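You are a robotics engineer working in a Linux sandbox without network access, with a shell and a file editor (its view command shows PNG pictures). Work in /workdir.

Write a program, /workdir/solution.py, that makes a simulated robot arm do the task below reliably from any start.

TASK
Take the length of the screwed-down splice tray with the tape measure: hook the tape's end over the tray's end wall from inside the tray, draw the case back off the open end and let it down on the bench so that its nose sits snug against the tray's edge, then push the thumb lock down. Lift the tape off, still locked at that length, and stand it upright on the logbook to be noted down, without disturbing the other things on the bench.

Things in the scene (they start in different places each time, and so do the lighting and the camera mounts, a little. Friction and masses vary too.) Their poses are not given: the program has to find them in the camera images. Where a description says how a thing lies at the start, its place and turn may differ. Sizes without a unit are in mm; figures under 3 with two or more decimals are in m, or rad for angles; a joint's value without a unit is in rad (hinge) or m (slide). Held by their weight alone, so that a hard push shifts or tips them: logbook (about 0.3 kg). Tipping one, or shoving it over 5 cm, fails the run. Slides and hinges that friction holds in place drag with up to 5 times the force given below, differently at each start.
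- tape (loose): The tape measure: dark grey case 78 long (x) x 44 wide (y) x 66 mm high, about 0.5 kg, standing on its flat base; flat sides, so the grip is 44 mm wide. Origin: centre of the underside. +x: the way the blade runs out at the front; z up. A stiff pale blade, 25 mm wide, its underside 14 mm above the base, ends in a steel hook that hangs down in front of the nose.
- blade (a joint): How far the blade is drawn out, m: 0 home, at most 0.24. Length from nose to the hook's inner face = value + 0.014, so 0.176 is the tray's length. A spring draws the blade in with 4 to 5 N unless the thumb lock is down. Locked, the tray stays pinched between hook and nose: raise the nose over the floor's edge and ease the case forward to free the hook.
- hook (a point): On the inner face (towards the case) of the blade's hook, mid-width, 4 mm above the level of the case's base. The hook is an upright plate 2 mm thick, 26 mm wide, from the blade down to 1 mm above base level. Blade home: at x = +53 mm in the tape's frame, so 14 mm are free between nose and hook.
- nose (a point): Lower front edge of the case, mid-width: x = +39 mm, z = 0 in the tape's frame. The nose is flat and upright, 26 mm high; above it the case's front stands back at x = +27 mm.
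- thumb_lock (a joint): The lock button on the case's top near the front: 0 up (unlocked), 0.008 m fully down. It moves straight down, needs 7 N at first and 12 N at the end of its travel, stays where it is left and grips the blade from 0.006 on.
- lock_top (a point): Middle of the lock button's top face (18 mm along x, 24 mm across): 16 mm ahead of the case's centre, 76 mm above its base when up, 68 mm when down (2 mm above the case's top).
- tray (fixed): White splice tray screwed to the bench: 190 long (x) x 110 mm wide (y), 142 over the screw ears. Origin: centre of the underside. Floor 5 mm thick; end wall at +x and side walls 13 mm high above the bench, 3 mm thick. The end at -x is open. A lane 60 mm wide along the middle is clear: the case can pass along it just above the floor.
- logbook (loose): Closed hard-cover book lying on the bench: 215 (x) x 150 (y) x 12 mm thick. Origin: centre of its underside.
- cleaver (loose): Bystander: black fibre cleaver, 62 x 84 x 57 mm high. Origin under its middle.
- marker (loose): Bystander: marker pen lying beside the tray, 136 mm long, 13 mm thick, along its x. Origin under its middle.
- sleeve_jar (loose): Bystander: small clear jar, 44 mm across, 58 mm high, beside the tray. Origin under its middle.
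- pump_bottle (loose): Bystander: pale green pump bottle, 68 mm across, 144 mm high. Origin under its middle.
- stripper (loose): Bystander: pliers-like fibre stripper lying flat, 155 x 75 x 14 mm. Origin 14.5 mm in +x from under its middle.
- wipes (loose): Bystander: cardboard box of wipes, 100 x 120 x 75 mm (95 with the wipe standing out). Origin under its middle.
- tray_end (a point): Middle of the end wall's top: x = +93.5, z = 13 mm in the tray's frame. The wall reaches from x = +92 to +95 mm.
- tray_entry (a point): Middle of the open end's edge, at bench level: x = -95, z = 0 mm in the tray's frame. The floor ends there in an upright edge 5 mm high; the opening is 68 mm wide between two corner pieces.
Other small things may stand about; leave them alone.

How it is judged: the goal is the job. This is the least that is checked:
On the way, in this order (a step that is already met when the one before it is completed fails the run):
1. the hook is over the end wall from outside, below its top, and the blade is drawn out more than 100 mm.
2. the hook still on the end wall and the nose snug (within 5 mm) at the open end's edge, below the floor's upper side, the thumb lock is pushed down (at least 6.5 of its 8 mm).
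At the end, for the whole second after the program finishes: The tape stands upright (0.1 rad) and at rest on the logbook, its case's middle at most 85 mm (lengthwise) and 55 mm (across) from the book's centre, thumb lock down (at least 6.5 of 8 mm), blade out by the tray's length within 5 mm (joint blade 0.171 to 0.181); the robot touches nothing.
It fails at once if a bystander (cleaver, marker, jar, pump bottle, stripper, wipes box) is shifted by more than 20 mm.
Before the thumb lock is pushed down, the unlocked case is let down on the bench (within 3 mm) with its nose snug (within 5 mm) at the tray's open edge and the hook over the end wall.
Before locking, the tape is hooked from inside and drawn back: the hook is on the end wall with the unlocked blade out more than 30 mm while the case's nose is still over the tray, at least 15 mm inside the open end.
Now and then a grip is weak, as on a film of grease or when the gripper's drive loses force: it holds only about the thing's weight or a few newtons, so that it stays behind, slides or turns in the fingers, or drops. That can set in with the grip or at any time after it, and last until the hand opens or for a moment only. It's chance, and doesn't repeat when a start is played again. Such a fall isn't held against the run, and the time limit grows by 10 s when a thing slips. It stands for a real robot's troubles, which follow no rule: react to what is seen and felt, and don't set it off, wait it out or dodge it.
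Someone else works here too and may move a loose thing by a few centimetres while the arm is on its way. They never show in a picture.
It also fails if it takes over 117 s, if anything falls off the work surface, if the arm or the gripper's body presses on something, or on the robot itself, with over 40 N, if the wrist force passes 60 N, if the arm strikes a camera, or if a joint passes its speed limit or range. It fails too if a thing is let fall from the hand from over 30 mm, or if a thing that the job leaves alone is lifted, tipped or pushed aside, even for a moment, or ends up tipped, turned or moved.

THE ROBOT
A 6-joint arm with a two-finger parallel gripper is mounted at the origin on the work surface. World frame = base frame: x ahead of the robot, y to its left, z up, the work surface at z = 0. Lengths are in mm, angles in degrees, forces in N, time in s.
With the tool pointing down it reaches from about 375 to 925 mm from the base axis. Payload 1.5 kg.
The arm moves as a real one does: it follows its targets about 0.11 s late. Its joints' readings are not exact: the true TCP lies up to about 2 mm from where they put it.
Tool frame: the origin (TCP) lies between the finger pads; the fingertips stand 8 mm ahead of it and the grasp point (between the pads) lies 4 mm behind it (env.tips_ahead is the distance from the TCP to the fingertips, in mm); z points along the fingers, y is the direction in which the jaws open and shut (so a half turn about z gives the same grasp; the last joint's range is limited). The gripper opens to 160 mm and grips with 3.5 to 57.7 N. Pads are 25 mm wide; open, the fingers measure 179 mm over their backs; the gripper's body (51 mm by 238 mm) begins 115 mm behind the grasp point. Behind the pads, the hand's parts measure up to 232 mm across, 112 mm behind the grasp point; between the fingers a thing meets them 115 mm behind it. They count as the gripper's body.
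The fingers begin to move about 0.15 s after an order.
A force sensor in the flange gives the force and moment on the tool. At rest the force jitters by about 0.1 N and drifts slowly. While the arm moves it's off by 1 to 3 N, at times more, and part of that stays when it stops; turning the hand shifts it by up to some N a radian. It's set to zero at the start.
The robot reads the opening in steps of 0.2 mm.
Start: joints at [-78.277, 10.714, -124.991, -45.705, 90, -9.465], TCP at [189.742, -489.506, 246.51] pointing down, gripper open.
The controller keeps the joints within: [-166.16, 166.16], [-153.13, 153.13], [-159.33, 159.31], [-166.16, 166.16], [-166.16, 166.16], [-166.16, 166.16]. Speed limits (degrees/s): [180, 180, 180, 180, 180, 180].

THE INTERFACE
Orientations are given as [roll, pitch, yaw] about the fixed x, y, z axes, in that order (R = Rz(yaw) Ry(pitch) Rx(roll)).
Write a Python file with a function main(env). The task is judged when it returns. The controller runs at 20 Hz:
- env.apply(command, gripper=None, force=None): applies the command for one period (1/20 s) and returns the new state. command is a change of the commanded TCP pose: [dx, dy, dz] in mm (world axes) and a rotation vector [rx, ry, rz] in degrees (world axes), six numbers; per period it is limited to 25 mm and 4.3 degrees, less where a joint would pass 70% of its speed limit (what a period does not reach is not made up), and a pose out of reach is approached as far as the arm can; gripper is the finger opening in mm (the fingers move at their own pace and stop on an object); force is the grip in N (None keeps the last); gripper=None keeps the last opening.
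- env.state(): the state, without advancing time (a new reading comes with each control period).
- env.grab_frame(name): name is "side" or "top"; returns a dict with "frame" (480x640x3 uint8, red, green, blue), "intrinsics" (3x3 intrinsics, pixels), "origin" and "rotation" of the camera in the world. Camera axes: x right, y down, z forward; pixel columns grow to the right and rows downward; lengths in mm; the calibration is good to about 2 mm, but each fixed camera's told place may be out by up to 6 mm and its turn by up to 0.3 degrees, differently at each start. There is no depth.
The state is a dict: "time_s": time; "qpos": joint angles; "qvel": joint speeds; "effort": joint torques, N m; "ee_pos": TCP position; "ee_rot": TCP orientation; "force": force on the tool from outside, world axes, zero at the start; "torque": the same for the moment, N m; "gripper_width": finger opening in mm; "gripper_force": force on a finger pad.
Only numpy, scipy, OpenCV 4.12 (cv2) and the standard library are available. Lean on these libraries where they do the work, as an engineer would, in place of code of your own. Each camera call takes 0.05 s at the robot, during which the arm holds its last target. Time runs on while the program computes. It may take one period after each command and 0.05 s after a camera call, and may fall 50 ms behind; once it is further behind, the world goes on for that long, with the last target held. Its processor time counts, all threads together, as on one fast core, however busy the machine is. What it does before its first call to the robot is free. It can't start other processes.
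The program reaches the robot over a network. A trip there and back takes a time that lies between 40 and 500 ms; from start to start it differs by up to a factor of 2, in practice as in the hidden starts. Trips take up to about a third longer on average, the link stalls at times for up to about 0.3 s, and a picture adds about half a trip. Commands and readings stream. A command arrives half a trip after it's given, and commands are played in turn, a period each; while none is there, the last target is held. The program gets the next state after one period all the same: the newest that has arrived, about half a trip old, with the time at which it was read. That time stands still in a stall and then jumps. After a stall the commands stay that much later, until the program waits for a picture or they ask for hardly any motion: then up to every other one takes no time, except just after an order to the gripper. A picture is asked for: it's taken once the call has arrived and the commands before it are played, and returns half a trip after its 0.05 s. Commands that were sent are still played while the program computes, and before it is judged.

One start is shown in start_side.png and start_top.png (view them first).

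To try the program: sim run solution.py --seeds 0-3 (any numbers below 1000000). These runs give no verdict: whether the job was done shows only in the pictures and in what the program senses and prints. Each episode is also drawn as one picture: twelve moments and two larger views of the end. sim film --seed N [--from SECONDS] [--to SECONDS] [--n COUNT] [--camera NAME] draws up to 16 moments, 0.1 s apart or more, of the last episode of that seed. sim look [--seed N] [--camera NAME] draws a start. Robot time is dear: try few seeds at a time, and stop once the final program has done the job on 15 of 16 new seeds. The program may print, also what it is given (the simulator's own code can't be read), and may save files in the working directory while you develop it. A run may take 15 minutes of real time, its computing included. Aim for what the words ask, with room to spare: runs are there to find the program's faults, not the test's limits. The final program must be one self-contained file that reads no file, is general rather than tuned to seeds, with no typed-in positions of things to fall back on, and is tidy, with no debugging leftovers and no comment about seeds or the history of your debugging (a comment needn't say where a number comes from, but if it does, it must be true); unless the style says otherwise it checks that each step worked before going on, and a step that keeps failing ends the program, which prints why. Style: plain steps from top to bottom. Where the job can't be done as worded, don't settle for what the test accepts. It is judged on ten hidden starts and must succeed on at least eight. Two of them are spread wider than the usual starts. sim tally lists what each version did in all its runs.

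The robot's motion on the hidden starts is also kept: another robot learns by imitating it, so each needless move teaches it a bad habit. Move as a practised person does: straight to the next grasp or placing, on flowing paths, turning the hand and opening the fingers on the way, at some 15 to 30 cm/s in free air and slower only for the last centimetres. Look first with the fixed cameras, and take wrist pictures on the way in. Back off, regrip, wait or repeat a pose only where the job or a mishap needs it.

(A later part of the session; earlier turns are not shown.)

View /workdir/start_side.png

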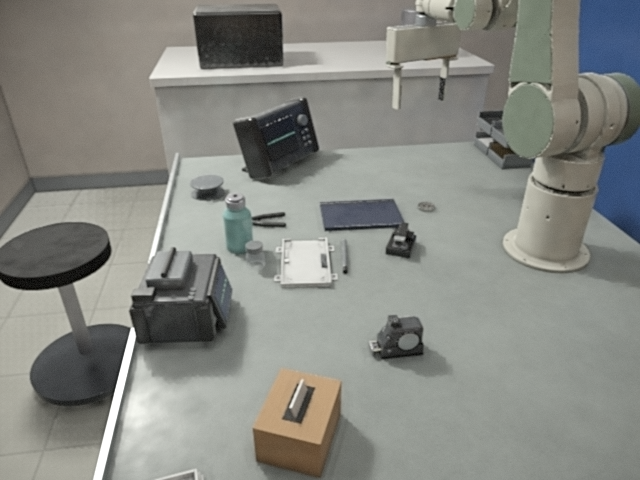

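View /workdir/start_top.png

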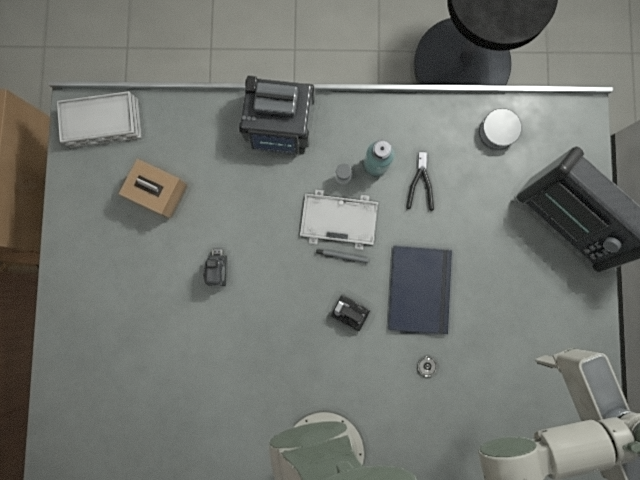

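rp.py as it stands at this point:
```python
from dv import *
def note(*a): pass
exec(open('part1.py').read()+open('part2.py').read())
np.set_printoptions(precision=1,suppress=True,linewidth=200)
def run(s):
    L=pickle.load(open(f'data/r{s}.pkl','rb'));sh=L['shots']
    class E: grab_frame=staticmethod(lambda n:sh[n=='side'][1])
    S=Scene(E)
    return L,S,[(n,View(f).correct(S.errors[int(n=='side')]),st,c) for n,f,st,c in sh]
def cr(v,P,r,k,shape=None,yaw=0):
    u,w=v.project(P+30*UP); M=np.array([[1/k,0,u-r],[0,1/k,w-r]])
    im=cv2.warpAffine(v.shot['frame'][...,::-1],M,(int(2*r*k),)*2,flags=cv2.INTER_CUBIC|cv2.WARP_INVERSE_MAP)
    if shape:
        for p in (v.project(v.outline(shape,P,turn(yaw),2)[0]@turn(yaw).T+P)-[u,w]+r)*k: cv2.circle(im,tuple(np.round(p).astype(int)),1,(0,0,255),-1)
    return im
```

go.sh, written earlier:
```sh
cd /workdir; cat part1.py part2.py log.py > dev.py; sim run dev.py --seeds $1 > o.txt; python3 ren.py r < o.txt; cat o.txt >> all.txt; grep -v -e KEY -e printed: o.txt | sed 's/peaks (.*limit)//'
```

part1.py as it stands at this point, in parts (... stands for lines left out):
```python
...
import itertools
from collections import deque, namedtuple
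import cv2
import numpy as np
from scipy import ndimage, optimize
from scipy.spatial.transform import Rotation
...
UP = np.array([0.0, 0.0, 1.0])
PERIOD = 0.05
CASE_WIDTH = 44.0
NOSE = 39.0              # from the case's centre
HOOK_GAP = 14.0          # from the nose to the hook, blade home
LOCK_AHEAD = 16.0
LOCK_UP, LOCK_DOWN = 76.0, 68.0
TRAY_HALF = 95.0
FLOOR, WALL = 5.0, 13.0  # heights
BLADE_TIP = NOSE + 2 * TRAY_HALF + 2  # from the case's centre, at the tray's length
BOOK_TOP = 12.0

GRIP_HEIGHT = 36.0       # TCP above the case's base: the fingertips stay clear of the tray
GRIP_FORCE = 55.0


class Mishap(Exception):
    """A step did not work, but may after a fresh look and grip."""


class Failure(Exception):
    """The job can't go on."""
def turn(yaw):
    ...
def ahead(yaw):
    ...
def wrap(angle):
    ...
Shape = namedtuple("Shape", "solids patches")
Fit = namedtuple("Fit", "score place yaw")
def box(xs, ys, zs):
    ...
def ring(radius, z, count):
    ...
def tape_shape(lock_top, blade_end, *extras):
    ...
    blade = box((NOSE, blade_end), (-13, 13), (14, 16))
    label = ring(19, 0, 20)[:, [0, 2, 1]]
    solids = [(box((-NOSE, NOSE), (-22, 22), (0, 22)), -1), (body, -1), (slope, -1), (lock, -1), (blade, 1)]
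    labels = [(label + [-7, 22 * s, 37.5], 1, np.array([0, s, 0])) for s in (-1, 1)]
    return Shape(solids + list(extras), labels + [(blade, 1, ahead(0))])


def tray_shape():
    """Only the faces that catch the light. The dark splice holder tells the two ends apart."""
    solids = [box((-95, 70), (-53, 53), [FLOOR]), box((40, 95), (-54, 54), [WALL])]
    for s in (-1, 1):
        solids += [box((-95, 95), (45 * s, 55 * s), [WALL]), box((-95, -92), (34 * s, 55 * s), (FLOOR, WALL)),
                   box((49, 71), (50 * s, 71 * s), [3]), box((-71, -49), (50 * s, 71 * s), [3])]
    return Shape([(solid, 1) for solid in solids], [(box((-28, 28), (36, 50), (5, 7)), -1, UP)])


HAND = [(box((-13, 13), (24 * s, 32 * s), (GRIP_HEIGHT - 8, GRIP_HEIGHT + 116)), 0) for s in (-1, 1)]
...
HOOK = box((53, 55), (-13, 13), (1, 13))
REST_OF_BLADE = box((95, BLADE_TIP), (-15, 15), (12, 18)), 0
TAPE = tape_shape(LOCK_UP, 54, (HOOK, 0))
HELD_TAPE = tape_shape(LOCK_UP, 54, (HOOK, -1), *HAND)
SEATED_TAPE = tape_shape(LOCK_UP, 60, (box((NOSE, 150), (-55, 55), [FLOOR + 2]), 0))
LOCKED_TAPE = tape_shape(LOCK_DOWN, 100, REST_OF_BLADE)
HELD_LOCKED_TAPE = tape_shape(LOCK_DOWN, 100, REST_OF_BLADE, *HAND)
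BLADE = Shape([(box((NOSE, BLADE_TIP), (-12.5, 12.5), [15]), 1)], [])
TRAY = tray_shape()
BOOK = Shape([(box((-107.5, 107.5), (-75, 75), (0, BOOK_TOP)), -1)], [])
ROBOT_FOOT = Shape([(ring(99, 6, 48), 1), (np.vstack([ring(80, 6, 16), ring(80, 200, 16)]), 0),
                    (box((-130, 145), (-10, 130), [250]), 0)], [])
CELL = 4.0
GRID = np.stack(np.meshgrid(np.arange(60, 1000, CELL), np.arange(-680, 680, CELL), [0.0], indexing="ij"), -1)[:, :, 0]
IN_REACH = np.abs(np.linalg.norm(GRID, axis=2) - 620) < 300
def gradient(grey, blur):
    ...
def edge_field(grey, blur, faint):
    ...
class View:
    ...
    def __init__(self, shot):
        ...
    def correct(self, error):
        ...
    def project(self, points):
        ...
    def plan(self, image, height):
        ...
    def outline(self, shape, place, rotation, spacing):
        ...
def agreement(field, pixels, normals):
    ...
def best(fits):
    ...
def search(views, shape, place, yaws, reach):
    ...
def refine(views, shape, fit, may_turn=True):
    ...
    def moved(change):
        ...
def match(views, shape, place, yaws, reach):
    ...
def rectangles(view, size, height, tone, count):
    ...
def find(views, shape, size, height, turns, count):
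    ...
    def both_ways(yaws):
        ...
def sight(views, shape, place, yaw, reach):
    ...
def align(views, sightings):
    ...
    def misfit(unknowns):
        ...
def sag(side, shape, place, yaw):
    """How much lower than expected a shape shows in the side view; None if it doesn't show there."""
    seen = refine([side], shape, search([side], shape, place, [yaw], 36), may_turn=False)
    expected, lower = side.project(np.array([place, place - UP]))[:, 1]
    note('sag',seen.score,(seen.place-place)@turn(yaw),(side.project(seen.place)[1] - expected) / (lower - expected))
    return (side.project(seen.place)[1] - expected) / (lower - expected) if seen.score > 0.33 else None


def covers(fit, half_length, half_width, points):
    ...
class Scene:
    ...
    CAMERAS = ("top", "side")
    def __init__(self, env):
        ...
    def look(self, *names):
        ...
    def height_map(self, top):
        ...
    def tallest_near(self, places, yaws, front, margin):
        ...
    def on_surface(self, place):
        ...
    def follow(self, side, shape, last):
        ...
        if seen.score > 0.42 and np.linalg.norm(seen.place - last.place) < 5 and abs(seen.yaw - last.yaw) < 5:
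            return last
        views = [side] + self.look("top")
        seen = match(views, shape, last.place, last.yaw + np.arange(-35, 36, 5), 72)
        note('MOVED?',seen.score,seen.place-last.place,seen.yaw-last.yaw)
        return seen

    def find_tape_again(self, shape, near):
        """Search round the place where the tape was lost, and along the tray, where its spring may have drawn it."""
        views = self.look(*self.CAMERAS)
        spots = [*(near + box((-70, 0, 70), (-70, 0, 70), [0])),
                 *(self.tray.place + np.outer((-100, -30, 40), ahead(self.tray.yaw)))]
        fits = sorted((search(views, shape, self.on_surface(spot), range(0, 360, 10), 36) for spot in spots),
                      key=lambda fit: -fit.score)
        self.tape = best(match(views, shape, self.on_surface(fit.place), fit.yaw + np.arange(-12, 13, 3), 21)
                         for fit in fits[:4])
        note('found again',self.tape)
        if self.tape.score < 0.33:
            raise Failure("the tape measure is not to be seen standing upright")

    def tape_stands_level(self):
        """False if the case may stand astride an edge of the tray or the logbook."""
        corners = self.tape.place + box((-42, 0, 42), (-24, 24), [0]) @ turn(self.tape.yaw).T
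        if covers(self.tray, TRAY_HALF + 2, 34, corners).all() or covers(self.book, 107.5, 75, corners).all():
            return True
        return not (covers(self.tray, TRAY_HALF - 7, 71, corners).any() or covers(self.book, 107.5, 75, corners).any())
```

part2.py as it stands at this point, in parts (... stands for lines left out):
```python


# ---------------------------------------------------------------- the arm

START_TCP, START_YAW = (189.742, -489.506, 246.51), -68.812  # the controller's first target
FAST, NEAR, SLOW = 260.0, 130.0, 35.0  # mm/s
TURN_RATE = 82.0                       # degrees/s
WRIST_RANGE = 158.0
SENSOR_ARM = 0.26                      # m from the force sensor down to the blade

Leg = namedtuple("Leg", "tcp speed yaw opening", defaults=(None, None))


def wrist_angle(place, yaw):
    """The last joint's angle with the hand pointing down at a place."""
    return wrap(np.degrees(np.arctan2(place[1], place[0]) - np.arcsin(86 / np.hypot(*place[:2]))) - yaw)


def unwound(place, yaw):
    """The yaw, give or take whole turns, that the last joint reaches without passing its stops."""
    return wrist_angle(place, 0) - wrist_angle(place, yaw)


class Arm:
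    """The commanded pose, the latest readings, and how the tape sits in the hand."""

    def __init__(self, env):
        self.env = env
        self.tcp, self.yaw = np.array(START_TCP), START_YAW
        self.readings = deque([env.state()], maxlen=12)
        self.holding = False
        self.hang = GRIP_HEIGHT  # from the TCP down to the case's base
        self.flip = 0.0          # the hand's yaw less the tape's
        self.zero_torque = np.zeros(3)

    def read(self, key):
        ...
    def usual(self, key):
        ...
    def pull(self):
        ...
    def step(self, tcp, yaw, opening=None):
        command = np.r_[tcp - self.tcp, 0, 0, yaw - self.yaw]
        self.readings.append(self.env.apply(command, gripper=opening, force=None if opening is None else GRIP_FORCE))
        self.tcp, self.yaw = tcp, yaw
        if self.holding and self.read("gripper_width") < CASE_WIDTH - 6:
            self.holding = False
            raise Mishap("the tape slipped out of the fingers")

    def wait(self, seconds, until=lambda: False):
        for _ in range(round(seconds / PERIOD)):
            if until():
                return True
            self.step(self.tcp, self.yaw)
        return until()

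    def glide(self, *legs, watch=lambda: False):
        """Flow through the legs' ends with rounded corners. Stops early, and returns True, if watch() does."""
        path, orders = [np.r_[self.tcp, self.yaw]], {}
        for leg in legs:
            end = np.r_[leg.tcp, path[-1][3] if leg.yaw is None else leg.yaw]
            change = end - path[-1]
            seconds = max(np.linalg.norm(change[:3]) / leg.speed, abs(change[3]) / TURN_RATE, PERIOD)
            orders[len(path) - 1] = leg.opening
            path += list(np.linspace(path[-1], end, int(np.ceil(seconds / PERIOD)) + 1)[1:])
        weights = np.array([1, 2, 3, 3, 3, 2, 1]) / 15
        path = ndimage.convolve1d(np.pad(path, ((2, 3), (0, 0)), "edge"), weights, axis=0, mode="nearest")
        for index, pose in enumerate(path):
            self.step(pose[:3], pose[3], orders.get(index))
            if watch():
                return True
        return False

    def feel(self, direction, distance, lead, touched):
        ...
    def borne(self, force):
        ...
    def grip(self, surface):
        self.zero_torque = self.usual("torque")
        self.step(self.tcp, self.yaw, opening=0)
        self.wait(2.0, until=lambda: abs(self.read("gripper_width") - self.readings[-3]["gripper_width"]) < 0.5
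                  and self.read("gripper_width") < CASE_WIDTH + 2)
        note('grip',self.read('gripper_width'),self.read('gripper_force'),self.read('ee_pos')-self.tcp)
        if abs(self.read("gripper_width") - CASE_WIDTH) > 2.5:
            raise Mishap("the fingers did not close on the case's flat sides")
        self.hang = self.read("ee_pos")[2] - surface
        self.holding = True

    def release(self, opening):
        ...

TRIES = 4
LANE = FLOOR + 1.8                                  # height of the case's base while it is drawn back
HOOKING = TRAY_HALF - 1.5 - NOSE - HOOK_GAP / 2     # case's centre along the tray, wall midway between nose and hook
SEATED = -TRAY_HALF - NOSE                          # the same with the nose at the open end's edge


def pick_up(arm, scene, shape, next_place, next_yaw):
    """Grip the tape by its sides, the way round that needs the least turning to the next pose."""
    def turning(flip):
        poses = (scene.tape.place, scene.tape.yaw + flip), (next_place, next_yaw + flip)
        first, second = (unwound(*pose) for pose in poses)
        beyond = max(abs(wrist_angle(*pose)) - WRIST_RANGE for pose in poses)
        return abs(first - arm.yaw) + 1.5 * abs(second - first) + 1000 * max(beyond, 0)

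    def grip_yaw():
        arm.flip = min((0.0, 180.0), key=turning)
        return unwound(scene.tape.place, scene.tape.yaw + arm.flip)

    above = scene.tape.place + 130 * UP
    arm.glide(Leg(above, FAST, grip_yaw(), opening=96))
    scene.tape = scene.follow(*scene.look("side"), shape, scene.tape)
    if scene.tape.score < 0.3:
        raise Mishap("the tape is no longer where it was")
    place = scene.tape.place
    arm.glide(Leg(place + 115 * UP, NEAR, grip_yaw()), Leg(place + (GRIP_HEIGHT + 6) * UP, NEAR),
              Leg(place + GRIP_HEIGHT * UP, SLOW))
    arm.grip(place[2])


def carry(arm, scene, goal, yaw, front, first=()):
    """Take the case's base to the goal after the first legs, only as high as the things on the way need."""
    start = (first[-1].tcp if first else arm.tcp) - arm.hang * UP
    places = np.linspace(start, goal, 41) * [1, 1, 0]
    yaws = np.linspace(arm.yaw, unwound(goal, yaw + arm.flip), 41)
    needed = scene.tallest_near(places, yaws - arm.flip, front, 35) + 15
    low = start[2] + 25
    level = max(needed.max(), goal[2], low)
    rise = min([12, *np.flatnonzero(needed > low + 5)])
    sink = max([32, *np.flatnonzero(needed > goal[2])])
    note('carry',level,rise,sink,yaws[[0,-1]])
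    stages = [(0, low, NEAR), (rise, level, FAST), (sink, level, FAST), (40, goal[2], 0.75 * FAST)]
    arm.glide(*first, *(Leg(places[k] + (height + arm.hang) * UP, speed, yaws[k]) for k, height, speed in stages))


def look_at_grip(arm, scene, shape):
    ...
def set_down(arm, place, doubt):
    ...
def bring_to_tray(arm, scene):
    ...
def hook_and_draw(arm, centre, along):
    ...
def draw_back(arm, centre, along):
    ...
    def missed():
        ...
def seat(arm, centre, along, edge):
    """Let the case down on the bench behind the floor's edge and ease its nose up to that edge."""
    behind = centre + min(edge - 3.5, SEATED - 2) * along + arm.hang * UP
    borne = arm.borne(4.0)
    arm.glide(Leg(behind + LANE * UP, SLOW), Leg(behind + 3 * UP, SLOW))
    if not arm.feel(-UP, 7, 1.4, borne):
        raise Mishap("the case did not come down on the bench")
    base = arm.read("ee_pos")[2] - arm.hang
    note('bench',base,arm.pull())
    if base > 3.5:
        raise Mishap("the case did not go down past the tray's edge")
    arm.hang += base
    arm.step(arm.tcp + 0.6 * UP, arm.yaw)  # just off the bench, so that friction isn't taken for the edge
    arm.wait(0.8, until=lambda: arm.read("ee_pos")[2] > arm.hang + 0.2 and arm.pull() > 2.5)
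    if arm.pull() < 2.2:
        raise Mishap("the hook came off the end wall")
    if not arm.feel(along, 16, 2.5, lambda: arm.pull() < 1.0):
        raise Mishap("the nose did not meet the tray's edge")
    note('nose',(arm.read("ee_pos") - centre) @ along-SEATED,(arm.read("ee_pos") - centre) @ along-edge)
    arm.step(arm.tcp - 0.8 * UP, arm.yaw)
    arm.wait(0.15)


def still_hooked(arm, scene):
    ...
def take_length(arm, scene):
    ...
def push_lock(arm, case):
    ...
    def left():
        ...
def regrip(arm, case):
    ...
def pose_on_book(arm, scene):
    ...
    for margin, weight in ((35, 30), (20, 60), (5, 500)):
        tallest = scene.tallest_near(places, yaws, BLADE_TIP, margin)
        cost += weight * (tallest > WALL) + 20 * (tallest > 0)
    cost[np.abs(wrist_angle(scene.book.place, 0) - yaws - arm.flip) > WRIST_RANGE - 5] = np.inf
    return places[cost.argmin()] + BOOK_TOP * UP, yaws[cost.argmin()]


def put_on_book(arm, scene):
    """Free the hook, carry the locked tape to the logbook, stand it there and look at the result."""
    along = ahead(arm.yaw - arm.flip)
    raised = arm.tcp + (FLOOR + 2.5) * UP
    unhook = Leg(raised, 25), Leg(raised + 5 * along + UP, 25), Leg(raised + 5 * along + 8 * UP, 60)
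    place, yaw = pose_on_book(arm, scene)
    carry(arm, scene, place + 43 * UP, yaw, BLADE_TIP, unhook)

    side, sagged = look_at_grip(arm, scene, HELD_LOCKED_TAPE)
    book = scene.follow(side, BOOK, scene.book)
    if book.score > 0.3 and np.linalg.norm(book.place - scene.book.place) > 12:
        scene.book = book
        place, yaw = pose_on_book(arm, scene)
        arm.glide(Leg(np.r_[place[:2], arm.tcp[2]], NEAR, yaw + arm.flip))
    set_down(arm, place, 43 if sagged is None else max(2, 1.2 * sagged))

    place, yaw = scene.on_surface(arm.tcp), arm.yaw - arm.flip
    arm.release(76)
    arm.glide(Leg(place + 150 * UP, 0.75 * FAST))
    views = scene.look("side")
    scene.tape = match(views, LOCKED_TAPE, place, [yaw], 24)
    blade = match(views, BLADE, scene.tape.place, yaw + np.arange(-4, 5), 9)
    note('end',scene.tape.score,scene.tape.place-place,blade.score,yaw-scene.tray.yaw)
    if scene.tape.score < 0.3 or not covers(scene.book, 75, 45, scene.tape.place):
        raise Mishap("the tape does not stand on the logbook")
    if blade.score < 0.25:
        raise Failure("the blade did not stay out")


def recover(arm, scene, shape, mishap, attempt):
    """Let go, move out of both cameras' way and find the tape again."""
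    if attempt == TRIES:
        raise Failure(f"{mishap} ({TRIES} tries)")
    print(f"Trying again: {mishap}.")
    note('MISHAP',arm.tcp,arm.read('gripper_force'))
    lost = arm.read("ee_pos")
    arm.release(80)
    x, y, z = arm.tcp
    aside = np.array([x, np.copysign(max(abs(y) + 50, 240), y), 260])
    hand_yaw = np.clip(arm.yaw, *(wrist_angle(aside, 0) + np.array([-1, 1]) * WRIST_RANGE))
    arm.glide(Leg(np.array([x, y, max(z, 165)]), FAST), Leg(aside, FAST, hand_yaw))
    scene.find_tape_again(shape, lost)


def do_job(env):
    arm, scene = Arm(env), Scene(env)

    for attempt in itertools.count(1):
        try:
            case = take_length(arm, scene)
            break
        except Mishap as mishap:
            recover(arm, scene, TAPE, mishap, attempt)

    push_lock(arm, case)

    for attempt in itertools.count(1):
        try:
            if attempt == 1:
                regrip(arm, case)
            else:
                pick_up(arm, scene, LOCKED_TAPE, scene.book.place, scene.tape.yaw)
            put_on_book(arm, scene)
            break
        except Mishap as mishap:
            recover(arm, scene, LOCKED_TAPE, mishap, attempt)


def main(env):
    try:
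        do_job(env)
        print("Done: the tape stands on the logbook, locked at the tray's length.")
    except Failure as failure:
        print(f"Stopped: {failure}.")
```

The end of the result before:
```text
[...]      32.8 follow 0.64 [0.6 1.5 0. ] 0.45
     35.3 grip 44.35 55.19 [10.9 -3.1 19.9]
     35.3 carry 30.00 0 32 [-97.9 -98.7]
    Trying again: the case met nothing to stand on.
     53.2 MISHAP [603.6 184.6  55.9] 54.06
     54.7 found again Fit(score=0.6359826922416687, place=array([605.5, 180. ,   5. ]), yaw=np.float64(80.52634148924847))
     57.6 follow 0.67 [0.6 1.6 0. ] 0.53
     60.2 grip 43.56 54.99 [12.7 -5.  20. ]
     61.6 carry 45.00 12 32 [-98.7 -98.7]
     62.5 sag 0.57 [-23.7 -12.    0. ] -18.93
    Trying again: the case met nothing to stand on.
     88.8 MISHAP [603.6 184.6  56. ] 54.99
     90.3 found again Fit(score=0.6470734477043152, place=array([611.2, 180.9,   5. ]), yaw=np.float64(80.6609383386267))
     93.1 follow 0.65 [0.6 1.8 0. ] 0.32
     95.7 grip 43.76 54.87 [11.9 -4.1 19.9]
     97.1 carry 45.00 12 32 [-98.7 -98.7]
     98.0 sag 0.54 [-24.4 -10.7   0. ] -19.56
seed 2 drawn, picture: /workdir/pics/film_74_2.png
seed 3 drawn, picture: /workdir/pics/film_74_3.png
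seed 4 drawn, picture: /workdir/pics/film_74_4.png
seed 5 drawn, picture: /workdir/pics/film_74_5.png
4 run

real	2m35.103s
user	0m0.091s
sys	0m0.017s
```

```bash
cd /workdir; python3 - <<'E'
from rp import *
for s in range(6):
    L=pickle.load(open(f'data/r{s}.pkl','rb'));print(s,L['rows'][0][0]['ee_pos'],L['rows'][0][0]['ee_rot'],L['rows'][0][0]['qpos'])
for r in L['rows'][:110:4]: print('%.2f'%r[0]['time_s'],r[0]['ee_pos'],r[1],r[0]['ee_rot'],r[0]['qpos'],np.hypot(*r[1][:2]).round())
L,S,V=run(2);ims=[]
for n,v,st,c in V[-2:]: ims.append(cr(v,st['ee_pos']-36*UP,70,3,HELD_LOCKED_TAPE,S.tray.yaw))
L,S,V=run(3)
for n,v,st,c in V[-2:]: ims.append(cr(v,np.array([517,-204,0.]),42,5))
cv2.imwrite('pics/a.png',grid(ims,4))
E
sim film --seed 3 --from 7.2 --to 8.7 --n 12
```

View /workdir/pics/a.png

```text
0 [ 188.5 -483.4  239. ] [-179.8    1.1  -68.8] [ -78.3   11.  -125.5  -45.4   90.    -9.5]
1 [ 188.5 -483.4  239. ] [-179.8    1.1  -68.8] [ -78.3   11.  -125.5  -45.4   90.    -9.5]
2 [ 188.5 -483.4  239. ] [-179.8    1.1  -68.8] [ -78.3   11.  -125.5  -45.4   90.    -9.5]
3 [ 188.5 -483.4  239. ] [-179.8    1.1  -68.8] [ -78.3   11.  -125.5  -45.4   90.    -9.5]
4 [ 188.5 -483.4  239. ] [-179.8    1.1  -68.8] [ -78.3   11.  -125.5  -45.4   90.    -9.5]
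5 [ 188.5 -483.4  239. ] [-179.8    1.1  -68.8] [ -78.3   11.  -125.5  -45.4   90.    -9.5]
1.75 [ 188.5 -483.4  239. ] [ 189.9 -488.7  246.4    0.     0.   -68.8] [-179.8    1.1  -68.8] [ -78.3   11.  -125.5  -45.4   90.    -9.5] 524.0
1.96 [ 188.5 -483.4  239. ] [ 195.4 -463.7  242.7    0.     0.   -67.8] [-179.8    1.1  -68.8] [ -78.3   11.  -125.5  -45.4   90.    -9.5] 503.0
2.15 [ 188.7 -483.   240. ] [ 206.2 -414.7  235.6    0.     0.   -65.9] [-179.9    0.9  -68.8] [ -78.2   10.8 -125.6  -45.6   90.    -9.5] 463.0
2.35 [ 195.7 -456.4  239.4] [ 217.2 -364.9  228.3    0.     0.   -63.9] [-179.9    0.4  -67.7] [ -76.8    8.3 -129.6  -47.5   90.    -9.1] 425.0
2.56 [ 207.1 -404.2  232.2] [ 228.2 -315.   221.     0.     0.   -62. ] [-179.9    0.4  -65.6] [ -73.8    4.  -136.6  -50.2   90.    -8.2] 389.0
2.75 [ 217.7 -356.6  225.8] [ 239.2 -265.1  213.7    0.     0.   -60. ] [-180.     0.3  -63.7] [ -70.5    0.3 -142.5  -52.4   90.    -6.8] 357.0
2.95 [ 228.6 -307.   218.9] [ 250.2 -215.3  206.5    0.     0.   -58.1] [-180.     0.3  -61.8] [ -66.4   -3.5 -148.1  -54.3   90.    -4.6] 330.0
3.16 [ 239.9 -255.4  211.6] [ 261.2 -165.4  199.2    0.     0.   -56.1] [-180.     0.2  -59.8] [ -61.1   -7.1 -153.2  -55.9   90.    -1.3] 309.0
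3.35 [ 250.4 -207.9  204.9] [ 272.2 -115.6  191.9    0.     0.   -54.2] [180.    0.2 -57.9] [ -55.1   -9.9 -157.2  -57.2   90.     2.8] 296.0
3.56 [ 266.7 -160.2  203.8] [283.2 -65.7 184.6   0.    0.  -52.2] [180.    0.  -55.9] [ -47.1  -12.5 -159.2  -56.6   90.     8.8] 291.0
3.68 [ 277.5 -131.2  205.5] [294.2 -15.8 177.3   0.    0.  -50.3] [179.9   0.2 -54.7] [ -41.6  -14.  -159.2  -55.    90.    13. ] 295.0
3.96 [297.6 -64.8 203.8] [305.1  34.  170.1   0.    0.  -48.3] [179.9   0.8 -51.8] [ -28.9  -14.1 -159.2  -54.3   90.2   22.9] 307.0
4.15 [308.2 -24.7 200. ] [316.1  83.9 162.8   0.    0.  -46.4] [179.7   0.8 -50.4] [ -20.9  -11.8 -159.2  -56.5   90.1   29.5] 327.0
4.36 [316.6  28.3 190.2] [327.1 133.7 155.5   0.    0.  -44.4] [179.5   1.1 -48.3] [ -10.9   -7.  -159.1  -60.9   90.3   37.4] 353.0
4.56 [326.8  77.9 182.3] [338.1 183.6 148.2   0.    0.  -42.5] [179.4   1.2 -46.4] [  -1.8   -1.4 -157.7  -65.    90.4   44.5] 385.0
4.76 [337.8 127.4 174.9] [349.1 233.5 140.9   0.    0.  -40.5] [179.3   1.3 -44.4] [   6.4    4.2 -155.   -67.9   90.6   50.8] 420.0
4.95 [348.4 174.9 167.7] [359.9 282.5 133.8   0.    0.  -38.6] [179.3   1.3 -42.5] [  13.4    9.3 -151.3  -69.3   90.6   55.9] 458.0
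5.15 [359.7 224.6 160.4] [365.4 307.4 130.1   0.    0.  -37.6] [179.3   1.2 -40.6] [  19.8   14.2 -146.5  -69.5   90.7   60.3] 478.0
5.84 [377.7 302.2 149.5] [365.6 308.2 126.7   0.    0.  -37.6] [179.4   1.2 -37.6] [  27.9   21.2 -137.5  -67.7   90.8   65.5] 478.0
6.04 [378.3 302.5 149.9] [365.6 308.2 108.6   0.    0.  -37.6] [179.5   1.1 -37.6] [  27.9   21.2 -137.4  -67.7   90.8   65.5] 478.0
6.24 [380.5 303.7 146.6] [365.6 308.2  84.6   0.    0.  -37.6] [179.8   1.  -37.6] [  27.9   22.2 -137.5  -69.1   90.8   65.5] 478.0
6.45 [379.3 303.1 125.2] [365.6 308.2  60.3   0.    0.  -37.6] [179.6   1.1 -37.6] [  27.9   26.1 -138.3  -73.6   90.8   65.5] 478.0
6.65 [379.1 303.  100.3] [365.6 308.2  41.7   0.    0.  -37.6] [179.5   1.1 -37.6] [  27.9   31.1 -139.   -79.1   90.8   65.5] 478.0
6.85 [379.2 303.   75.9] [365.6 308.2  36.4   0.    0.  -37.6] [179.5   1.1 -37.6] [  27.9   36.1 -139.2  -84.4   90.8   65.5] 478.0
7.04 [378.6 302.7  59.2] [365.6 308.2  36.    0.    0.  -37.6] [179.3   1.2 -37.6] [  27.9   39.5 -139.2  -87.6   90.8   65.5] 478.0
7.25 [379.1 303.   56.5] [365.6 308.2  36.    0.    0.  -37.6] [179.6   1.1 -37.6] [  27.9   40.2 -139.3  -88.6   90.8   65.5] 478.0
7.45 [379.  303.   56.6] [365.6 308.2  36.    0.    0.  -37.6] [179.6   1.1 -37.6] [  27.9   40.2 -139.3  -88.7   90.8   65.5] 478.0
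7.64 [378.8 302.9  56.4] [365.6 308.2  36.    0.    0.  -37.6] [179.6   1.1 -37.6] [  27.9   40.2 -139.3  -88.7   90.8   65.5] 478.0
picture: /workdir/pics/part_0_3.png
```

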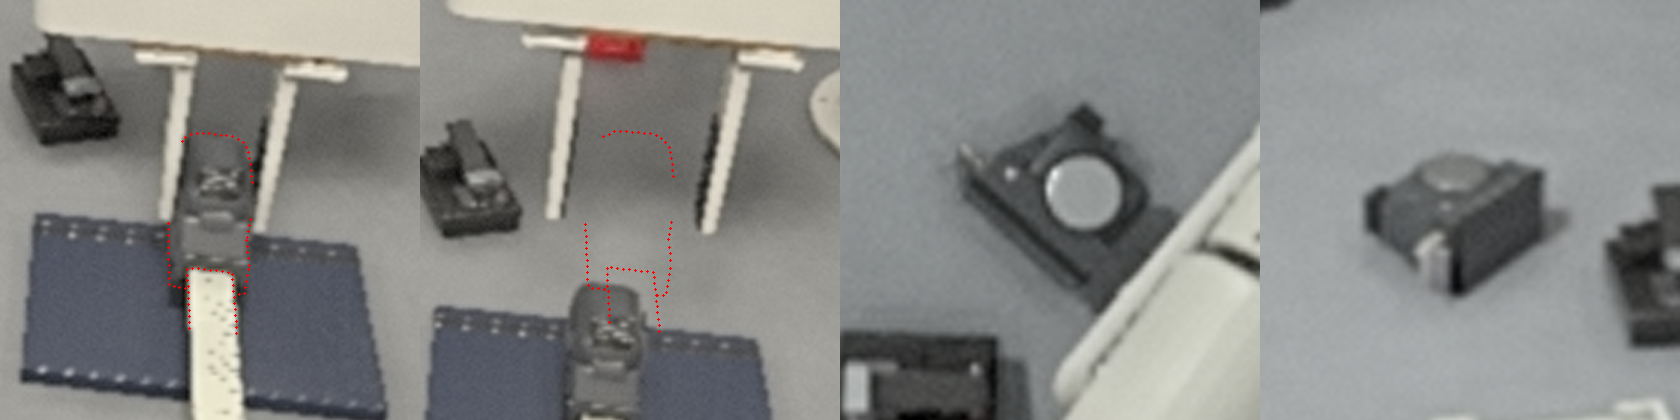

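```bash
cd /workdir; cat > ed.py <<'E'
def rep(s,a,b):
    assert a in s,a
    return s.replace(a,b)
def between(s,a,b,new):
    i=s.index(a);j=s.index(b,i) if b else len(s); return s[:i]+new+s[j:]
E
python3 - <<'E'
from ed import *
s=open('part1.py').read()
s=rep(s,'''    seen = refine([side], shape, search([side], shape, place, [yaw], 36), may_turn=False)
''','''    starts = [Fit(0.0, place, yaw)] + [search([side], shape, place, [yaw], reach) for reach in (15, 36)]
    seen = best(refine([side], shape, start, may_turn=False) for start in starts)
''')
s=rep(s,"def tray_shape",'''def toppled(shape, lean):
    """The tape on its side with its top to the left (lean +1) or right (-1), the origin under END_GRIP."""
    roll = Rotation.from_euler("x", -90 * lean, degrees=True)

    def lay(points):
        return roll.apply(points - END_GRIP) + CASE_WIDTH / 2 * UP

    return Shape([(lay(points), tone) for points, tone in shape.solids],
                 [(lay(points), tone, roll.apply(normal)) for points, tone, normal in shape.patches])


def tray_shape''')
s=rep(s,"GRIP_FORCE = 55.0\n","GRIP_FORCE = 55.0\nEND_GRIP = np.array([-6.0, 0.0, 47.0])  # where a toppled case is gripped by its front and back, above the nose\n")
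s=between(s,"    def find_tape_again","    def tape_stands_level",'''    def find_tape_again(self, shape, near):
        """Search round the place where the tape was lost, and along the tray, where its spring may have drawn it.
        Returns its lean: 0 if it stands."""
        views = self.look(*self.CAMERAS)
        spots = [*(near + box((-70, 0, 70), (-70, 0, 70), [0])),
                 *(self.tray.place + np.outer((-100, -30, 40), ahead(self.tray.yaw)))]
        found = {}
        for lean in (0, 1, -1):
            posed = toppled(shape, lean) if lean else shape
            rough = sorted((search(views, posed, self.on_surface(spot), range(0, 360, 10), 36) for spot in spots),
                           key=lambda fit: -fit.score)
            found[lean] = best(match(views, posed, self.on_surface(fit.place), fit.yaw + np.arange(-12, 13, 3), 21)
                               for fit in rough[:4])
            note('found again',lean,found[lean])
            if found[lean].score > 0.48:
                break
        lean = max(found, key=lambda key: found[key].score)
        self.tape = found[lean]
        if self.tape.score < 0.3:
            raise Failure("the tape measure is not to be found again")
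        return lean

''')
open('part1.py','w').write(s)

s=open('part2.py').read()
s=rep(s,"FAST, NEAR, SLOW = 260.0, 130.0, 35.0  # mm/s\nTURN_RATE = 82.0                       # degrees/s\nWRIST_RANGE = 158.0\nSENSOR_ARM = 0.26                      #",
"FAST, LADEN, NEAR, SLOW = 270.0, 190.0, 130.0, 35.0  # mm/s\nTURN_RATE, TILT_RATE = 78.0, 40.0                    # degrees/s\nWRIST_RANGE = 158.0\nINNER_REACH = 420.0\nSENSOR_ARM = 0.26                                    #")
s=rep(s,'"tcp speed yaw opening", defaults=(None, None))','"tcp speed yaw opening tilt", defaults=(None, None, None))')
s=rep(s,"class Arm:",'''def round_the_base(start, end):
    """Points from start to end, bent outwards where a straight line would pass too near the robot's base."""
    points = np.linspace(start, end, 9)
    radii = np.hypot(*points[:, :2].T)
    points[:, :2] *= np.maximum(min(INNER_REACH, radii[0], radii[-1]) / radii, 1)[:, None]
    return points


class Arm:''')
s=rep(s,"self.tcp, self.yaw = np.array(START_TCP), START_YAW\n","self.tcp, self.yaw, self.tilt = np.array(START_TCP), START_YAW, 0.0  # tilt is about the jaws' axis\n        self.rotation = Rotation.from_euler(\"xyz\", [180, 0, START_YAW], degrees=True)\n")
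s=between(s,"    def step(","        if self.holding",'''    def step(self, tcp, opening=None):
        rotation = Rotation.from_euler("xyz", [180, self.tilt, self.yaw], degrees=True)
        command = np.r_[tcp - self.tcp, (rotation * self.rotation.inv()).as_rotvec(degrees=True)]
        self.readings.append(self.env.apply(command, gripper=opening, force=None if opening is None else GRIP_FORCE))
        self.tcp, self.rotation = tcp, rotation
''')
s=between(s,"    def glide(","    def feel(",'''    def catch_up(self):
        """At a stop: if the controller dropped part of a move, go on from where the hand really is."""
        if not self.wait(1.5, until=lambda: np.linalg.norm(self.read("ee_pos") - self.tcp) < 6):
            self.tcp = self.read("ee_pos")
            self.rotation = Rotation.from_euler("xyz", self.read("ee_rot"), degrees=True)
            self.yaw += wrap(self.read("ee_rot")[2] - self.yaw)
            note('CATCH UP')

    def glide(self, *legs, watch=lambda: False):
        """Flow through the legs' ends with rounded corners. A leg's opening is ordered as the leg begins.
        Stops early if watch() says so."""
        poses, times, orders = [np.r_[self.tcp, self.yaw, self.tilt]], [0.0], {}
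        for leg in legs:
            yaw, tilt = poses[-1][3:]
            poses.append(np.r_[leg.tcp, yaw if leg.yaw is None else leg.yaw, tilt if leg.tilt is None else leg.tilt])
            change = np.abs(poses[-1] - poses[-2])
            if leg.opening is not None:
                orders[round(times[-1] / PERIOD)] = leg.opening
            times.append(times[-1] + max(np.linalg.norm(change[:3]) / leg.speed,
                                         change[3] / TURN_RATE, change[4] / TILT_RATE, 1e-6))
        ticks = PERIOD * np.arange(-2, np.ceil(times[-1] / PERIOD) + 4)
        path = np.transpose([np.interp(ticks, times, values) for values in np.transpose(poses)])
        path = ndimage.convolve1d(path, np.array([1, 2, 3, 3, 3, 2, 1]) / 15, axis=0, mode="nearest")
        for index, pose in enumerate(path):
            self.yaw, self.tilt = pose[3:]
            self.step(pose[:3], orders.get(index))
            if watch():
                break

''')
import re
s=re.sub(r"(\.step\(.*?), (?:self|arm)\.yaw(, opening(?:=0)?)?\)",lambda m:m.group(1)+(m.group(2) or '')+")",s)
s=between(s,"    def grip(","        self.hang = self.read",'''    def grip(self, surface, narrowest=CASE_WIDTH - 2.5, widest=CASE_WIDTH + 2.5):
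        def stopped():
            width = self.read("gripper_width")
            return width < widest and abs(width - self.readings[-3]["gripper_width"]) < 0.5

        self.zero_torque = self.usual("torque")
        self.step(self.tcp, opening=0)
        self.wait(2.0, until=stopped)
        note('grip',self.read('gripper_width'),self.read('gripper_force'),self.read('ee_pos')-self.tcp)
        if not narrowest < self.read("gripper_width") < widest:
            raise Mishap("the fingers did not close squarely on the case")
''')
s=rep(s,'''    above = scene.tape.place + 130 * UP
    arm.glide(Leg(above, FAST, grip_yaw(), opening=96))
    scene.tape = scene.follow(*scene.look("side"), shape, scene.tape)
''','''    travel(arm, scene.tape.place + 125 * UP, grip_yaw(), opening=96)
    scene.tape = scene.follow(*scene.look("side"), shape, scene.tape)
    arm.catch_up()
''')
s=rep(s,"Leg(place + 115 * UP, NEAR, grip_yaw())","Leg(place + 100 * UP, NEAR, grip_yaw())")
s=rep(s,"def pick_up(",'''def travel(arm, tcp, yaw, opening=None, first=()):
    """Move the empty hand through free air after the first legs, turning and opening on the way."""
    points = round_the_base(first[-1].tcp if first else arm.tcp, tcp)
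    yaws = np.linspace(arm.yaw, yaw, len(points))
    arm.glide(*first, Leg(points[0], FAST, opening=opening), *(Leg(p, FAST, y) for p, y in zip(points, yaws)))


def pick_up(''')
s=rep(s,"(rise, level, FAST), (sink, level, FAST), (40, goal[2], 0.75 * FAST)","(rise, level, LADEN), (sink, level, LADEN), (40, goal[2], LADEN)")
s=rep(s,"0.75 * FAST","LADEN")
s=rep(s,"min(edge - 3.5, SEATED - 2)","min(edge - 3, SEATED - 2)")
s=rep(s,"Leg(behind + 3 * UP, SLOW))","Leg(behind + 2.2 * UP, SLOW))")
s=rep(s,"arm.feel(along, 16, 2.5,","arm.feel(along, 16, 3.0,")
s=rep(s,"max(2, 1.2 * sagged)","2.5 if sagged < 4.5 else sagged + 2")
s=rep(s,"    set_down(arm, place, 43 if sagged is None else 2.5 if sagged < 4.5 else sagged + 2)","    set_down(arm, place, 43 if sagged is None else max(2.2, 1.5 * sagged - 3))")
s=between(s,"def recover(","def do_job",'''def stand_up(arm, scene, lean, front):
    """Take a toppled tape by its front and back to a free place, and roll it onto its base there.
    It is laid in line with the arm first, so that the hand can lean to either side."""
    options = box((520, 560, 600), range(-45, 46, 3), (0, 180))
    places, yaws = options[:, :1] * ahead(options[:, 1]), options[:, 1] + options[:, 2]
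    cost = np.linalg.norm(places - scene.tape.place, axis=1) + np.abs(wrap(yaws - scene.tape.yaw))
    for length, margin, allowed in ((front, 20, 0), (NOSE, 50, 0), (NOSE, 170, 60)):
        cost += 2000 * (scene.tallest_near(places, yaws, length, margin) > allowed)
    place, yaw = places[cost.argmin()], yaws[cost.argmin()]
    widths = 55, 82

    def tcp(height, tilt):
        return place + height * UP - 4 * Rotation.from_euler("yz", [tilt, arm.yaw], degrees=True).apply(UP)

    lying = scene.tape.place
    travel(arm, lying + 110 * UP, grip_yaw(arm, scene.tape, place, yaw), opening=96)
    arm.glide(Leg(lying + 32 * UP, NEAR), Leg(lying + 25 * UP, SLOW))
    arm.grip(lying[2], *widths)
    carry(arm, scene, place + 25 * UP, yaw, front)
    set_down(arm, place, 12)

    tilt = 45 * lean * np.sign(ahead(arm.yaw) @ ahead(yaw + 90))
    arm.release(92)
    arm.glide(Leg(tcp(27, 0), SLOW), Leg(tcp(27, tilt), SLOW, tilt=tilt))
    arm.grip(0.0, *widths)
    arm.glide(Leg(tcp(END_GRIP[2] + 15, tilt), NEAR), Leg(tcp(END_GRIP[2] + 15, -tilt), NEAR, tilt=-tilt))
    arm.wait(0.6)
    if not arm.feel(-UP, 28, 2.0, arm.borne(6.0)):
        raise Mishap("the case met nothing to stand on")
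    note('stood',arm.read('ee_pos')-tcp(END_GRIP[2],-tilt))
    arm.release(96)
    arm.glide(Leg(tcp(110, -tilt), NEAR), Leg(tcp(135, 0), NEAR, tilt=0))
    return place


def recover(arm, scene, shape, front):
    """Let go, move out of both cameras' way and find the tape again. Stand it up if it has toppled."""
    lost = arm.read("ee_pos")
    for _ in range(2):
        arm.release(max(80, arm.read("gripper_width") + 20))
        x, y, z = arm.tcp
        aside = np.array([max(x, INNER_REACH), y - np.copysign(330, y), 290])
        yaw = wrist_angle(aside, 0) - np.clip(wrist_angle(aside, 0) - arm.yaw, -WRIST_RANGE, WRIST_RANGE)
        clear = [Leg(np.array([x, y, max(z, 130)]), FAST), Leg(np.array([x, y, max(z, 170)]), FAST, tilt=0)]
        travel(arm, aside, yaw, first=clear)
        lean = scene.find_tape_again(shape, lost)
        arm.catch_up()
        if not lean:
            return
        lost = stand_up(arm, scene, lean, front)
    raise Mishap("the tape keeps toppling")


def persist(arm, scene, shape, front, first_try, next_try):
    """Do a step; after a mishap find the tape again and have another try."""
    for attempt in range(TRIES):
        try:
            if attempt == 0:
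                return first_try()
            recover(arm, scene, shape, front)
            return next_try()
        except Mishap as mishap:
            note('MISHAP',arm.tcp,arm.read('gripper_force'))
            print(f"Mishap: {mishap}.")
            reason = str(mishap)
    raise Failure(f"{TRIES} tries failed, the last because {reason}")


''')
s=between(s,"def pick_up(","    travel(arm, scene.tape.place + 125",'''def grip_yaw(arm, tape, next_place, next_yaw, flips=(0, 180)):
    """The hand's yaw for a grip, the way round that needs the least turning there and on to the next pose."""
    def turning(flip):
        poses = (tape.place, tape.yaw + flip), (next_place, next_yaw + flip)
        first, second = (unwound(*pose) for pose in poses)
        beyond = max(abs(wrist_angle(*pose)) - WRIST_RANGE for pose in poses)
        return abs(first - arm.yaw) + 1.5 * abs(second - first) + 1000 * max(beyond, 0)

    arm.flip = min(flips, key=turning)
    return unwound(tape.place, tape.yaw + arm.flip)


def pick_up(arm, scene, shape, next_place, next_yaw):
    """Grip the standing tape by its sides, with a last look from just above it in case it has been moved."""
''')
s=s.replace("grip_yaw()","grip_yaw(arm, scene.tape, next_place, next_yaw)")
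s=rep(s,"next_place, next_yaw)), Leg(place + (GRIP_HEIGHT + 6) * UP, NEAR),\n              Leg","next_place, next_yaw)),\n              Leg(place + (GRIP_HEIGHT + 6) * UP, NEAR), Leg")
s=rep(s,"grip_yaw(arm, scene.tape, place, yaw)","grip_yaw(arm, scene.tape, place, yaw, (-90, 90))")
s=between(s,"def do_job",None,'''def main(env):
    try:
        arm, scene = Arm(env), Scene(env)
        case = persist(arm, scene, TAPE, NOSE + HOOK_GAP, lambda again: take_length(arm, scene))
        push_lock(arm, case)
        persist(arm, scene, LOCKED_TAPE, BLADE_TIP, lambda again: put_on_book(arm, scene, case, again))
        print("Done: the tape stands on the logbook, locked at the tray's length.")
    except Failure as failure:
        print(f"Stopped: {failure}.")
''')
s=rep(s,"front, first_try, next_try):","front, step):")
s=rep(s,'''            if attempt == 0:
                return first_try()
            recover(arm, scene, shape, front)
            return next_try()
''','''            if attempt > 0:
                recover(arm, scene, shape, front)
            return step(attempt > 0)
''')
s=rep(s,"def put_on_book(arm, scene):","def put_on_book(arm, scene, case, again):")
s=rep(s,'''look at the result."""
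''','''look at the result."""
    if again:
        pick_up(arm, scene, LOCKED_TAPE, scene.book.place, scene.tape.yaw)
    else:
        regrip(arm, case)
''')
open('part2.py','w').write(s)
E
grep -n "\.step(" part2.py; time bash go.sh 5-8
```

```text
69:            self.step(self.tcp)
97:            self.step(pose[:3], orders.get(index))
108:            self.step(self.tcp + advance * direction)
110:                self.step(self.tcp - ((self.tcp - self.read("ee_pos")) @ direction) * direction)
125:        self.step(self.tcp, opening=0)
135:        self.step(self.tcp, opening)
284:    arm.step(arm.tcp + 0.6 * UP)  # just off the bench, so that friction isn't taken for the edge
291:    arm.step(arm.tcp - 0.8 * UP)
341:        arm.step(arm.tcp - 0.13 * UP)
seed 5: ran (33.37 s, 1.11 s of it while the program computed)
  : {'wrist_N': 18.12, 'joint_speed': 0.28}
      5.5 follow 0.70 [-0.2  0.1  0. ] 0.57
      8.0 grip 43.56 54.93 [1.  0.9 0.9]
      8.0 carry 75.00 0 36 [-37.6 -98.7]
     10.3 sag 0.56 [2.5 5.1 0. ] 1.96
     12.7 lowered False 8.50
     14.5 caught 41.91 nominal 42; pull 5.19
     16.3 bench 0.11 5.11
     18.0 nose -0.17 -0.07
     19.3 sag 0.58 [0.3 0.4 0. ] 0.22
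     22.0 lock 0.58 -2.73 [-6.1  0.  16.1]
     24.3 grip 43.56 54.99 [ 0.6 -0.3  0.6]
     24.3 carry 75.00 7 39 [ -98.7 -108.7]
     27.7 sag 0.62 [2.4 1.1 0. ] 1.20
     27.7 follow 0.65 [1.  1.6 0. ] -0.21
     30.3 set down -0.20
     31.5 end 0.45 [0.8 2.9 0. ] 0.71 -370.00
    Done: the tape stands on the logbook, locked at the tray's length.
seed 6: ran (40.28 s, 1.99 s of it while the program computed)
  : {'wrist_N': 18.1, 'joint_speed': 0.28}
      5.2 follow 0.62 [0.3 0.5 0. ] 0.03
      7.6 grip 43.56 54.98 [0.6 0.6 0.5]
      7.6 carry 75.00 0 36 [-10.3 -95.1]
      9.9 sag 0.54 [2.6 3.  0. ] 1.87
     12.1 lowered False 8.59
     13.9 caught 41.00 nominal 42; pull 4.90
     15.6 bench 0.09 5.88
     17.1 nose -0.76 0.24
     18.4 sag 0.70 [-0.7  0.3  0. ] -0.45
     20.9 lock 0.59 -2.21 [-6.6  0.5 16.3]
     23.1 grip 43.56 55.00 [ 0.2 -0.3  0.5]
     23.1 carry 55.00 12 32 [-95.1 -95.1]
     24.4 MISHAP [538.6 -74.3  88.7] 0.00
    Mishap: the tape slipped out of the fingers.
     26.6 found again 0 Fit(score=0.6089926958084106, place=array([540.9, -16.8,   0. ]), yaw=np.float64(85.08860354321516))
     30.0 follow 0.65 [-0.1 -0.5  0. ] -0.44
     32.3 grip 43.56 54.99 [ 0.6 -0.   0.5]
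     32.3 carry 55.00 12 32 [-94.9 -94.9]
     35.0 sag 0.58 [1.1 1.  0. ] 0.50
     35.0 follow 0.67 [-0.1 -0.8  0. ] -0.11
     37.3 set down 0.02
     38.5 end 0.46 [ 0.8 -0.9  0. ] 0.63 -359.84
    Done: the tape stands on the logbook, locked at the tray's length.
seed 7: ran (30.38 s, 0.91 s of it while the program computed)
  : {'wrist_N': 18.5, 'joint_speed': 0.36}
      3.2 follow 0.67 [ 0.2 -0.   0. ] -1.77
      5.4 grip 43.56 54.89 [ 0.3 -1.1  0.7]
      5.4 carry 75.00 0 33 [   5.6 -100.9]
      8.7 sag 0.62 [2.2 7.3 0. ] 1.60
     10.7 lowered False 8.60
     12.5 caught 42.62 nominal 42; pull 5.59
     14.3 bench 0.02 5.11
     15.8 nose 0.62 -0.00
     17.2 sag 0.61 [1.3 2.5 0. ] 0.83
     19.8 lock 0.54 -2.73 [-8.1  0.6 15.6]
     21.9 grip 43.56 54.92 [ 0.5 -0.3  0.6]
     21.9 carry 110.00 4 32 [-100.9 -100.9]
     26.3 sag 0.51 [-0.8 -2.   0. ] -0.90
     26.3 follow 0.67 [0.3 0.2 0. ] -0.04
     27.5 set down 4.25
     28.7 end 0.48 [-0.6 -7.8  0. ] 0.33 -360.00
    Done: the tape stands on the logbook, locked at the tray's length.
seed 8: ran (41.89 s, 4.59 s of it while the program computed)
  : {'wrist_N': 20.4, 'joint_speed': 0.52}; upsets: ['tape was moved 16 mm at 4.9 s']
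      5.2 follow 0.37 [ 9.4 14.1  0. ] -1.77
      5.2 MOVED? 0.29 [ 9.1 12.4  0. ] 0.17
      5.2 MISHAP [575.5 267.6 125. ] 0.00
    Mishap: the tape is no longer where it was.
      8.3 found again 0 Fit(score=0.44168439507484436, place=array([584.5, 280.9,   0. ]), yaw=np.float64(15.343279610397492))
      8.3 found again 1 Fit(score=0.18838244676589966, place=array([573.7, 289.2,   0. ]), yaw=np.float64(10.823597068759252))
      8.3 found again -1 Fit(score=0.16241881251335144, place=array([585.2, 322.2,   0. ]), yaw=np.float64(285.5610163879313))
     14.4 follow 0.35 [0.4 1.1 0. ] -0.86
     14.4 MOVED? 0.37 [-0.2 -0.2  0. ] -0.39
     17.4 grip 43.56 54.94 [-0.1  1.5  0.4]
     17.4 carry 110.00 0 32 [ 14.9 101.5]
     19.7 sag 0.59 [-0.7  3.   0. ] -1.20
     22.1 lowered False 8.27
     23.9 caught 40.39 nominal 42; pull 5.20
     25.6 bench 0.08 6.82
     27.2 nose -0.87 0.74
     28.5 sag 0.65 [2.5 0.9 0. ] 1.31
     31.2 lock 0.53 -2.60 [-2.9 11.4 16. ]
     33.5 grip 43.56 54.94 [ 0.3 -0.4  0.6]
     33.5 carry 75.00 6 33 [101.5  46.5]
     36.3 sag 0.62 [0.1 2.6 0. ] 0.72
     36.3 follow 0.59 [0.6 0.1 0. ] 0.03
     38.8 set down -0.06
     40.0 end 0.66 [-0.8  1.3  0. ] 0.64 -55.00
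    Done: the tape stands on the logbook, locked at the tray's length.
seed 5 drawn, picture: /workdir/pics/film_78_5.png
seed 6 drawn, picture: /workdir/pics/film_78_6.png
seed 7 drawn, picture: /workdir/pics/film_78_7.png
seed 8 drawn, picture: /workdir/pics/film_78_8.png
4 run

real	1m5.739s
user	0m0.072s
sys	0m0.013s
```

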